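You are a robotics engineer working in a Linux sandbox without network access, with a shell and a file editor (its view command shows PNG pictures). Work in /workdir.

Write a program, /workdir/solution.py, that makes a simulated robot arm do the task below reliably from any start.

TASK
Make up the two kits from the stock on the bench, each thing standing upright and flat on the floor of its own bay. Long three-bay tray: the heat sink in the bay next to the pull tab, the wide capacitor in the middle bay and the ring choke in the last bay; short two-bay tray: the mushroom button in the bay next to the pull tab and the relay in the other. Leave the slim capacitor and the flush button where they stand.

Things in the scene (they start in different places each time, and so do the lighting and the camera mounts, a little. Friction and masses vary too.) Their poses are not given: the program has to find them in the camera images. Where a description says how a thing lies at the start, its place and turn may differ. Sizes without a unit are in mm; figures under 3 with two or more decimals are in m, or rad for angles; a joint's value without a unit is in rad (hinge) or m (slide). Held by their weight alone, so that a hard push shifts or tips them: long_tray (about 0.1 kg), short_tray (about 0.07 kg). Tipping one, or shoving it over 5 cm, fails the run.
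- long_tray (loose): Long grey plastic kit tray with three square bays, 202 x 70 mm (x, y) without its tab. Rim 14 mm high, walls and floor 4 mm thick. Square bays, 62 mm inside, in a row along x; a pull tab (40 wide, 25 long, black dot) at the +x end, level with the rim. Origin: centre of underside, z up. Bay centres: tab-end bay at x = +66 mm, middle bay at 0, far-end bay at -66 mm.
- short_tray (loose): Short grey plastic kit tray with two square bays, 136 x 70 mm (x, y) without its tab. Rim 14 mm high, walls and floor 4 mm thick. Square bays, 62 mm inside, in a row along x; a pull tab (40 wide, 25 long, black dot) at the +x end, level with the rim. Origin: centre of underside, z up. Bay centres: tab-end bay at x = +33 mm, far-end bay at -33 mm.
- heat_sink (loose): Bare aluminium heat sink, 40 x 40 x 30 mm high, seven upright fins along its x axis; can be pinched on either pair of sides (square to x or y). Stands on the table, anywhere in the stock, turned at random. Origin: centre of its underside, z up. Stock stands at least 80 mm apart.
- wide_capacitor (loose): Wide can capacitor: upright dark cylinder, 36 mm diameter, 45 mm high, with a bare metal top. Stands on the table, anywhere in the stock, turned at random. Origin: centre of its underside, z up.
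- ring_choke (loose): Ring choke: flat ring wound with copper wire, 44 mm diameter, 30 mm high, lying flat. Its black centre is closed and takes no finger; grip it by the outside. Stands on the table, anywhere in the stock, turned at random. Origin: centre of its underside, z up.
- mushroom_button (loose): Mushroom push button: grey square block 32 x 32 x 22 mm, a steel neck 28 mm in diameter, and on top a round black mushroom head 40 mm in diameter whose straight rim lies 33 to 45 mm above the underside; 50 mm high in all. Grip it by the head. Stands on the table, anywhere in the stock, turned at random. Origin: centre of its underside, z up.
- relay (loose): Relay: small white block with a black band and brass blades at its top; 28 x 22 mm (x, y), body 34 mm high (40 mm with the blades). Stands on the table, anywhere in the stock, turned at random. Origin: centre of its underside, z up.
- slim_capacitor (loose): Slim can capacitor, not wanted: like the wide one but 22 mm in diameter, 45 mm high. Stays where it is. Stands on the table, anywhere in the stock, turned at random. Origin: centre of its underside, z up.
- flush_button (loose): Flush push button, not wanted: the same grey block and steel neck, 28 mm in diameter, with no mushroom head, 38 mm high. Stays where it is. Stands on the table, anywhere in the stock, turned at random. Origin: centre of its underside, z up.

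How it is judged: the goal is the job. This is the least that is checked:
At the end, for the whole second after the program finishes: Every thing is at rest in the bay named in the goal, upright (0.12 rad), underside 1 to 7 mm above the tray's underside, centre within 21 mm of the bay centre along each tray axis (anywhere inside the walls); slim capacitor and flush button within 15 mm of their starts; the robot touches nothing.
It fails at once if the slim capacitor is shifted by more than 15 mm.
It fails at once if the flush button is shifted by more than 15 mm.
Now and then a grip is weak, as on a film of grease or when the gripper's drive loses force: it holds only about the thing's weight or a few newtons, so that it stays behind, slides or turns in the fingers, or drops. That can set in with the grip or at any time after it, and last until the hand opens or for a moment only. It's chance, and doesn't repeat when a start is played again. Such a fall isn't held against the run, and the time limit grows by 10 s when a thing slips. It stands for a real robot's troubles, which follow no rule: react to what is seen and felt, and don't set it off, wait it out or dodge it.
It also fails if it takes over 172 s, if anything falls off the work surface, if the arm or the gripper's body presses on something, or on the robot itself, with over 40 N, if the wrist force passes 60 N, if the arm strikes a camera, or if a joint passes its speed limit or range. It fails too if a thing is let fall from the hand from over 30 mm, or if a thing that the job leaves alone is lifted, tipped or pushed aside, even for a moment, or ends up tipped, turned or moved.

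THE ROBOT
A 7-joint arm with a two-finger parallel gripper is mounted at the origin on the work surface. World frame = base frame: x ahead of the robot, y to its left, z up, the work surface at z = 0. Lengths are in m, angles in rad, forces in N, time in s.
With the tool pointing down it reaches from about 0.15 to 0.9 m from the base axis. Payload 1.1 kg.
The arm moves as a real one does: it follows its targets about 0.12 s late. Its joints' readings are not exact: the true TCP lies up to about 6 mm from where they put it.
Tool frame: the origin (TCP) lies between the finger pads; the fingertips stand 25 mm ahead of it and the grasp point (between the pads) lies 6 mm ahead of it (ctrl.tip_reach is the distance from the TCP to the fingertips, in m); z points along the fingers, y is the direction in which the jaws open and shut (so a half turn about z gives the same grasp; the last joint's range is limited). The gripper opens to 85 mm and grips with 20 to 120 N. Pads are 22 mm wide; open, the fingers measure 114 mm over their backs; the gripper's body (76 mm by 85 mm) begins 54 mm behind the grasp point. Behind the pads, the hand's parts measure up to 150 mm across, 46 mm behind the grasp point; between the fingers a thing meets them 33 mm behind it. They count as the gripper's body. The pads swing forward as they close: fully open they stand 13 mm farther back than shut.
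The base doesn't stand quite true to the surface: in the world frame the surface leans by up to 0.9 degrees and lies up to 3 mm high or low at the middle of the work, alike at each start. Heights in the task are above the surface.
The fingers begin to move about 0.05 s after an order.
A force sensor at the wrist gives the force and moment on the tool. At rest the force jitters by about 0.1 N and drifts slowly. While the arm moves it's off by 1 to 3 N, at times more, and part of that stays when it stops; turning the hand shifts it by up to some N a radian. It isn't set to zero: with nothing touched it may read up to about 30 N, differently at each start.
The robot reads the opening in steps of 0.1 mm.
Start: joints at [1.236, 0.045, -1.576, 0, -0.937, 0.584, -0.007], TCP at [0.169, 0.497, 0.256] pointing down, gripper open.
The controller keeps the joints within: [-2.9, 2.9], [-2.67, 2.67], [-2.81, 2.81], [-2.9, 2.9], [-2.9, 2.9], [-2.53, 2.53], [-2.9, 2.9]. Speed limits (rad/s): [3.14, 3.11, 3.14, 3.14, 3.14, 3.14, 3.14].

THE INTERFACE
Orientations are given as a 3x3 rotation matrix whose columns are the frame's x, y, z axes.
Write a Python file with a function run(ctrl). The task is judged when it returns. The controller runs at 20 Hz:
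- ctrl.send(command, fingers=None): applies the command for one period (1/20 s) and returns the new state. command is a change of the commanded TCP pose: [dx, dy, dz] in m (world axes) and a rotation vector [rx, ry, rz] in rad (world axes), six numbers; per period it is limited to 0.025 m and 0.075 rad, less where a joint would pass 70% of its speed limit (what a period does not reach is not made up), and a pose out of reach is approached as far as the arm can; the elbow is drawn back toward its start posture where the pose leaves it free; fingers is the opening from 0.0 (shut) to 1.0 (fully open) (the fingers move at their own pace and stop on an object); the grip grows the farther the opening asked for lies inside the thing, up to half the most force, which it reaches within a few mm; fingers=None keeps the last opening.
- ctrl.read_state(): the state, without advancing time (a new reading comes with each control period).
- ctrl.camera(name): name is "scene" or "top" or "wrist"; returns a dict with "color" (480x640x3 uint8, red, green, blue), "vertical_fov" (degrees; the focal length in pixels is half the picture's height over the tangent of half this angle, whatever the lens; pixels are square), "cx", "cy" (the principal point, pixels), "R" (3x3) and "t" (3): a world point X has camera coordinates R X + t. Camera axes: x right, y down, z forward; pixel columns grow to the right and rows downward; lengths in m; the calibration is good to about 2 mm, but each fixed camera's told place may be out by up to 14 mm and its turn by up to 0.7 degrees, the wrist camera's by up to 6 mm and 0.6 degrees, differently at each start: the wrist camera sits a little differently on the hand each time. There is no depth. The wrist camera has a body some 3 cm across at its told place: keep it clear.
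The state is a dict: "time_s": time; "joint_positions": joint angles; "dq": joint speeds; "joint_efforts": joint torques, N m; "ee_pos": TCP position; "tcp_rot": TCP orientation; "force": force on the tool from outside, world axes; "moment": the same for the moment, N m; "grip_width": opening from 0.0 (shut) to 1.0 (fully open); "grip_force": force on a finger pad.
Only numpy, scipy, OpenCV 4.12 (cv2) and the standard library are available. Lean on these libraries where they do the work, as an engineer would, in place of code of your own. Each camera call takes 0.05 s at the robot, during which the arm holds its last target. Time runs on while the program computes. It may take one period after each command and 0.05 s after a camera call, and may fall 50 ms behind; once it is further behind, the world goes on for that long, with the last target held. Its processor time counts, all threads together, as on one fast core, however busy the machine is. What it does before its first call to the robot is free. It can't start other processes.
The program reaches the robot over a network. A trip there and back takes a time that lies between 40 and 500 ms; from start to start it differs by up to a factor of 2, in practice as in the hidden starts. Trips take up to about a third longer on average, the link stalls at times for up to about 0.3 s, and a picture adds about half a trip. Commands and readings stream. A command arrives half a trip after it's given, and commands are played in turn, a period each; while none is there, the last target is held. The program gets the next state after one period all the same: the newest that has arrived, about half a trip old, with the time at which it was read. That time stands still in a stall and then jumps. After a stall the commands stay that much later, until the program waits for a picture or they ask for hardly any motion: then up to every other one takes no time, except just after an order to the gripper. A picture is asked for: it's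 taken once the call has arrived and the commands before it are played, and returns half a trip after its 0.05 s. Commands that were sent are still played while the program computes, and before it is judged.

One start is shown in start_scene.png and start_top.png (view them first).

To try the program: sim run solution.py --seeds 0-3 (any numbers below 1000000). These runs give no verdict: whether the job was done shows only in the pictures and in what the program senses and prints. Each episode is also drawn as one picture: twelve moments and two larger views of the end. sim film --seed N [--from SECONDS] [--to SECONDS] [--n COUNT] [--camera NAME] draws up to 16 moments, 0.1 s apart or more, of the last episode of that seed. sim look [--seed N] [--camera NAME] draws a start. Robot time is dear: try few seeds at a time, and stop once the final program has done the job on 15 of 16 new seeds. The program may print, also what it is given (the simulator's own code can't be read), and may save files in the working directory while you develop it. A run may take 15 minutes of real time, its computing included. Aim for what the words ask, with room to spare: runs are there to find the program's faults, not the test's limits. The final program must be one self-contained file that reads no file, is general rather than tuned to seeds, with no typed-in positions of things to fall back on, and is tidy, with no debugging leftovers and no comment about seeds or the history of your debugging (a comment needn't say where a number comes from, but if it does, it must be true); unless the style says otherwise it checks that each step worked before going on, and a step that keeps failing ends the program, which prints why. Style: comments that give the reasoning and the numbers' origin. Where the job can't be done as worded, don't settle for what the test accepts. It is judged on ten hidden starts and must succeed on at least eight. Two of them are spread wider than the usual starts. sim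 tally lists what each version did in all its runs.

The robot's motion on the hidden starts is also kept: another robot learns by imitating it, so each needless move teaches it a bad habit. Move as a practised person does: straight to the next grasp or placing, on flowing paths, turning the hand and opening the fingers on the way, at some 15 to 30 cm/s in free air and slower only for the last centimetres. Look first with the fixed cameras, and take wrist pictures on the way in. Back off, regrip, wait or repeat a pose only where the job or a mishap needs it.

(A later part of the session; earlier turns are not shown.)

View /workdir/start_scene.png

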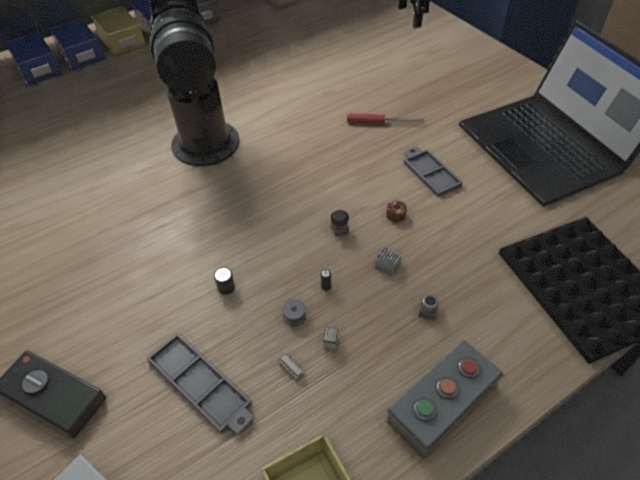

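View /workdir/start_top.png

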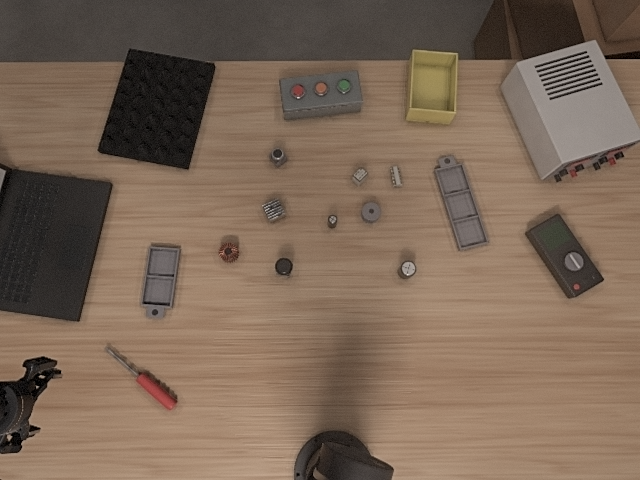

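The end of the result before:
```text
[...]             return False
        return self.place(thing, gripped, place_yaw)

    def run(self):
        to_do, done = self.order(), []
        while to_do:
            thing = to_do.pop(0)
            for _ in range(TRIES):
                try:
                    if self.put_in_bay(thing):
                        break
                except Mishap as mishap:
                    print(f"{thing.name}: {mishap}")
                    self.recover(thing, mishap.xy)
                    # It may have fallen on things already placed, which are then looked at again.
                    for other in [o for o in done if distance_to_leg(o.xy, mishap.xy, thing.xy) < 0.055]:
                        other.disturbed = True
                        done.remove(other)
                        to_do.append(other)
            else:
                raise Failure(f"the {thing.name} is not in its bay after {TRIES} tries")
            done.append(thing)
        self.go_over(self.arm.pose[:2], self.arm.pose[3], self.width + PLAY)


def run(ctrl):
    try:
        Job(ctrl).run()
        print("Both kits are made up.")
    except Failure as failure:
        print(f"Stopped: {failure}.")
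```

```bash
cd /workdir && cat t11.py; echo ------; python3 t11.py 2>&1 | tail -60; echo -----; python3 t13.py 2>&1 | tail -20; echo ----; python3 t16.py 2>&1 | tail; cat t18.py; cat src/looks.txt | head -30
```

```text
from common import *; import solution as S; from solution import *
import t9; t9.Arm=Arm
import io,contextlib
def load(n):
    ev=pickle.load(open(f'data/{n}.pkl','rb'));c=t9.Fake(ev);j=Job(c);V=[]
    try:
        while 1: V.append(j.arm.look())
    except IndexError: pass
    j.survey_error=np.zeros(2)
    return j,V
def test(j,v,name,xy,reach,others=()):
    th=Thing(name,KINDS[name],xy,0,disturbed=True);keep=j.things;j.things={name:th,**{o.name:o for o in others}}
    cl=v.clear.copy();j.find(th,v,xy,reach);j.things=keep;v.clear=cl;return th
if __name__=='__main__':
  for n,L_ in dict(e3_3=[(3,'heat sink'),(9,'wide capacitor'),(16,'ring choke')],e4_4=[(3,'wide capacitor'),(4,'wide capacitor'),(7,'wide capacitor'),(14,'relay'),(25,'mushroom button')],e4_6=[(3,'wide capacitor'),(4,'wide capacitor'),(8,'wide capacitor'),(16,'relay'),(19,'relay'),(27,'heat sink'),(28,'heat sink'),(31,'heat sink')]).items():
    j,V=load(n)
    for i,nm in L_: print(n,i,end='');test(j,V[i],nm,V[i].tcp[:2],.05)
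  print('in trays')
  O={2:'mushroom button,heat sink,relay,wide capacitor,ring choke',3:'heat sink,mushroom button,relay,wide capacitor,ring choke',5:'wide capacitor,relay,mushroom button,ring choke,heat sink',6:'ring choke,wide capacitor,mushroom button,relay,heat sink',7:'ring choke,heat sink,mushroom button,relay,wide capacitor'}
  for s,o in O.items():
    j,V=load(f'a_{s}');o=o.split(',')
    for i,nm in enumerate(o):
        th=j.things[nm];tray,bay=j.goal(th);v=V[4*i+2]
        tray.xy=tray.xy+v.tcp[:2]-bay
        cl=v.clear.copy()
        with contextlib.redirect_stdout(io.StringIO()): j.measure_tray(tray,v,th,V[4*i+1].tcp[2]+.004)
        v.clear=cl;v.block(v.tcp-[0,0,V[4*i+1].tcp[2]+.004],th.kind)
        th.xy=j.goal(th)[1];th.base=FLOOR
        for p in o[:i]:
            xy=j.goal(j.things[p])[1]
            if KITS[p][0]==KITS[nm][0] and (xy-v.tcp[:2])@v.tool[:2,0]>0 and v.project(np.r_[xy,.04])[1]>50: print(s,'tray',end='');test(j,v,p,xy,.04)
        print(s,'bench',end='');test(j,V[4*i],nm,V[4*i].tcp[:2],.03)
------
e3_3 3   54.4 find heat sink [ 0.1 -2.9] [0.67, 0.68, 0.19] 1.83 0.0
e3_3 9   54.4 find wide capacitor [-0.4  0.8] [0.27, 0.84, 0.4] 1.77 0.0
e3_3 16   54.4 find ring choke [3.3 3.9] [0.46, 0.68, 0.61] 0.18 0.0
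e4_4 3   97.7 find wide capacitor [-16.2  44.7] [0.36, 0.75, 0.49] 1.13 0.0
e4_4 4   97.7 find wide capacitor [-0.6  5.7] [0.32, 0.73, 0.45] 1.14 0.0
e4_4 7   97.7 find wide capacitor [-2.2 -0.7] [0.63, 0.41, 0.76] 0.0 0.0
e4_4 14   97.7 find relay [-19.2  41.9] [0.48, 0.09, 0.57, 0.69] 1.2 0.0
e4_4 25   97.7 find mushroom button [-23.  -9.] [0.45, 0.84] 1.73 0.0
e4_6 3   106.3 find wide capacitor [-18.8  43.5] [0.35, 0.47, 0.48] 0.0 0.0
e4_6 4   106.3 find wide capacitor [-5.1  6.2] [0.26, 0.86, 0.39] 1.29 0.0
e4_6 8   106.3 find wide capacitor [ 0.2 -0.2] [1.03, 0.58, 0.56] 0.0 0.0
e4_6 16   106.3 find relay [-2.7  1.9] [0.75, 0.19, 0.73, 0.52] -0.03 0.0
e4_6 19   106.3 find relay [-0.4 -7.5] [0.79, 0.85, 0.29, 0.22] 3.12 0.0
e4_6 27   106.3 find heat sink [-10.    2.1] [0.33, 0.68, 0.44] 2.24 0.0
e4_6 28   106.3 find heat sink [-0.  -0.5] [0.34, 0.68, 0.46] 2.24 0.0
e4_6 31   106.3 find heat sink [ 1.2 -3.4] [0.84, 0.63, 0.37] 0.65 0.0
in trays
2 bench   43.3 find mushroom button [-10.5  -6.5] [0.87, 0.55] 0.0 0.0
2 bench   43.3 find heat sink [4.5 0.3] [0.91, 0.64, 0.41] 2.18 0.0
2 bench   43.3 find relay [ 6.6 -6.6] [0.81, 0.89, 0.35, 0.27] 1.84 0.0
2 tray   43.3 find heat sink [0.6 0.5] [0.83, 0.74, 0.36] 3.0 0.004
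2 bench   43.3 find wide capacitor [3.8 2.9] [1.03, 0.45, 0.56] 0.0 0.0
2 tray   43.3 find wide capacitor [-0.2 -3.3] [0.76, 0.61, 0.29] 0.0 0.004
2 bench   43.3 find ring choke [ 3.5 -3.7] [0.94, 0.67, 0.49] -0.0 0.0
3 bench   36.3 find heat sink [3.7 2.2] [0.85, 0.6, 0.31] 2.89 0.0
3 bench   36.3 find mushroom button [-1.6 -2.9] [0.88, 0.62] -0.0 0.0
3 bench   36.3 find relay [-3.4  3.3] [0.92, 0.33, 0.43, 0.3] 1.85 0.0
3 tray   36.3 find heat sink [  2.8 -11.5] [0.83, 0.7, 0.28] 0.19 0.004
3 bench   36.3 find wide capacitor [1.6 0.5] [1.01, 0.58, 0.54] 0.0 0.0
3 tray   36.3 find wide capacitor [ 1.4 -2.1] [0.76, 0.58, 0.29] 0.0 0.004
3 bench   36.3 find ring choke [ 2.8 -0.4] [0.92, 0.64, 0.47] 0.0 0.0
5 bench   40.9 find wide capacitor [ 2.8 -5.5] [0.94, 0.6, 0.47] 0.0 0.0
5 bench   40.9 find relay [0.  2.5] [0.96, 0.62, 0.21, 0.39] 1.64 0.0
5 tray   40.9 find relay [0.3 0.6] [0.84, 0.27, 0.28, 0.37] 1.74 0.004
5 bench   40.9 find mushroom button [ 1.  -4.7] [0.97, 0.56] 0.0 0.0
5 tray   40.9 find wide capacitor [-3.7  1.1] [0.81, 0.58, 0.34] -0.0 0.004
5 bench   40.9 find ring choke [ 6.4 -2.6] [0.93, 0.65, 0.48] -0.0 0.0
5 bench   40.9 find heat sink [7.7 3.8] [0.87, 0.63, 0.4] 0.43 0.0
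6 bench   40.2 find ring choke [ 4.5 -3.2] [0.92, 0.6, 0.47] -0.0 0.0
6 bench   40.2 find wide capacitor [-1.5  3.3] [0.98, 0.51, 0.51] 0.0 0.0
6 bench   40.2 find mushroom button [6.7 0.9] [0.95, 0.6] 0.0 0.0
6 bench   40.2 find relay [12.4 -3.7] [0.86, 0.92, 0.3, 0.25] 1.77 0.0
6 bench   40.2 find heat sink [ 6.1 -4.2] [0.94, 0.65, 0.42] 1.6 0.0
7 bench   36.5 find ring choke [ 5.  -3.8] [0.89, 0.59, 0.44] -0.0 0.0
7 bench   36.5 find heat sink [2.4 1.6] [0.88, 0.65, 0.39] 1.53 0.0
7 bench   36.5 find mushroom button [-3.1  2. ] [0.88, 0.6] -0.0 0.0
7 bench   36.5 find relay [-0.8 -5. ] [0.94, 0.59, 0.45, 0.33] 2.09 0.0
7 tray   36.5 find heat sink [0.4 0.1] [0.85, 0.71, 0.3] 1.75 0.004
7 bench   36.5 find wide capacitor [-8.  -5.5] [1.04, 0.49, 0.57] 0.0 0.0
-----
   85.8 find wide capacitor [4.6 5.3] [0.57, 0.8, 0.7] 0.1 0.0
   162.5 find wide capacitor [ 48.5 -27.8] [0.35, 0.84, 0.48] 1.7 0.0
   162.5 find wide capacitor [-0.5 -5.1] [0.32, 0.81, 0.45] 1.69 0.0
   162.5 find ring choke [ 1.8 -2.8] [0.93, 0.64, 0.48] 0.0 0.0
   162.5 find ring choke [-32.2 -31.8] [0.64, 0.55, 0.79] -0.0 0.0
   162.5 find ring choke [-19.5  -8.1] [0.61, 0.61, 0.76] -0.0 0.0
   162.5 find ring choke [ 1.2 -6.7] [0.67, 0.58, 0.82] 0.0 0.0
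   162.5 find ring choke [ 4.6 -3.4] [0.61, 0.63, 0.76] -0.0 0.0
   162.5 find ring choke [-0.8  0.4] [0.94, 0.64, 0.49] 0.0 0.0
----
ly [0.54 0.67] 4.23 [ 381.603 -309.762]
ly [0.48 0.49] 5.56 [ 408.185 -302.328]
ly [0.47 0.69] 4.8 [462.875 154.644]
ly [0.64 0.51] 4.86 [464.841 157.832]
ly [0.55 0.57] 4.84 [463.534 157.089]
up [0.91 0.42] 2.99 [563.887 178.628]
up [0.93 0.45] 3.58 [ 341.319 -138.325]
up [0.92 0.48] 1.33 [697.518  77.806]
up [0.76 0.54] 3.32 [ 428.099 -203.894]
up [0.91 0.5 ] 5.9 [ 409.587 -152.136]
from t11 import *
def at(n,ts):
    j,V=load(n);ev=pickle.load(open(f'data/{n}.pkl','rb'));T=np.array([ev[i+1][-1]['time_s'] for i,e in enumerate(ev) if e[0]=='cam' and e[1]=='wrist'][1:])
    return [V[np.abs(T-t).argmin()] for t in ts]
if __name__=='__main__':
  ims=[]
  for v,nm in zip(at('b_14',[3.8,11,14.1,22.8])+at('b_15',[9.6,15.7])+at('b_16',[20.2])+at('b_13',[17.7]),'sink relay relay relay relay sink sink relay'.split()):
    q=KINDS['relay' if nm=='relay' else 'heat sink'];c=v.tcp[:2]+v.tool[:2,0]*(v.tcp[2]>.12)*.03
    m=refine(v,q.outline,search(v,q.outline,np.r_[c,bench(c)+q.face],.03,q.yaws))
    p=v.project(np.c_[placed(q.outline,m.yaw)[0],q.outline[:,5]]+m.centre);c=p.mean(0)
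    for img in (v.rgb[...,::-1].copy(),cv2.cvtColor((v.maps[...,0]*170+60).clip(0,255).astype('u1'),8)):
        im=cv2.resize(cv2.getRectSubPix(img,(150,150),tuple(c)),None,fx=3,fy=3,interpolation=cv2.INTER_CUBIC)
        for a in (p-c)*3+225: cv2.circle(im,tuple(a.astype(int)),2,(0,255,0),-1)
        ims.append(im)
  grid(ims,4,'m2.png')
# How each kind looks from above: the median and the spread of ten features,
# measured on overhead pictures of 140 practice starts.  They are the diameter
# (mm) and log elongation of the grey face; redness; brightness in four rings;
# roughness in two rings; and the greyness of the edge over that of the middle.
# The relay's top shows either white or black, so it has two entries.
LOOKS = {
    "flush button": [
        [(27, 0.09, -0.06, -0.66, -0.46, -0.38, -0.36, 0.11, 0.14, 0.51),
         (4, 0.08, 0.02, 0.16, 0.14, 0.12, 0.08, 0.03, 0.03, 0.08)]],
    "mushroom button": [
        [(26, 0.11, -0.03, -0.63, -0.62, -0.73, -0.94, 0.02, 0.07, -0.03),
         (5, 0.13, 0.02, 0.14, 0.15, 0.13, 0.17, 0.02, 0.02, 0.17)]],
    "ring choke": [
        [(4, 0.00, 0.18, -0.65, -0.51, -0.45, -0.53, 0.10, 0.09, -2.78),
         (2, 0.19, 0.03, 0.18, 0.13, 0.10, 0.11, 0.03, 0.02, 0.70)]],
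    "spool": [
        [(41, 0.08, -0.12, -0.57, -0.26, -0.15, -0.18, 0.12, 0.03, 0.93),
         (3, 0.08, 0.02, 0.13, 0.08, 0.08, 0.08, 0.03, 0.02, 0.06)]],
    "heat sink": [
        [(40, 0.05, -0.11, -0.26, -0.24, -0.24, -0.23, 0.10, 0.10, 0.83),
         (3, 0.08, 0.02, 0.15, 0.15, 0.13, 0.12, 0.04, 0.04, 0.06)]],
    "wide capacitor": [
        [(30, 0.06, -0.07, 0.10, 0.18, 0.10, -0.47, 0.06, 0.12, 0.29),
         (2, 0.08, 0.02, 0.14, 0.14, 0.12, 0.08, 0.02, 0.02, 0.06)]],
    "relay": [
        [(23, 0.23, -0.05, 0.18, 0.15, -0.02, -0.19, 0.04, 0.09, 0.27),
         (2, 0.11, 0.02, 0.08, 0.08, 0.08, 0.08, 0.02, 0.02, 0.07)],
        [(10, 0.37, -0.01, -0.76, -0.73, -0.58, -0.25, 0.07, 0.13, 0.20),
         (3, 0.25, 0.02, 0.15, 0.17, 0.14, 0.08, 0.04, 0.03, 0.19)]],
    "slim capacitor": [
```

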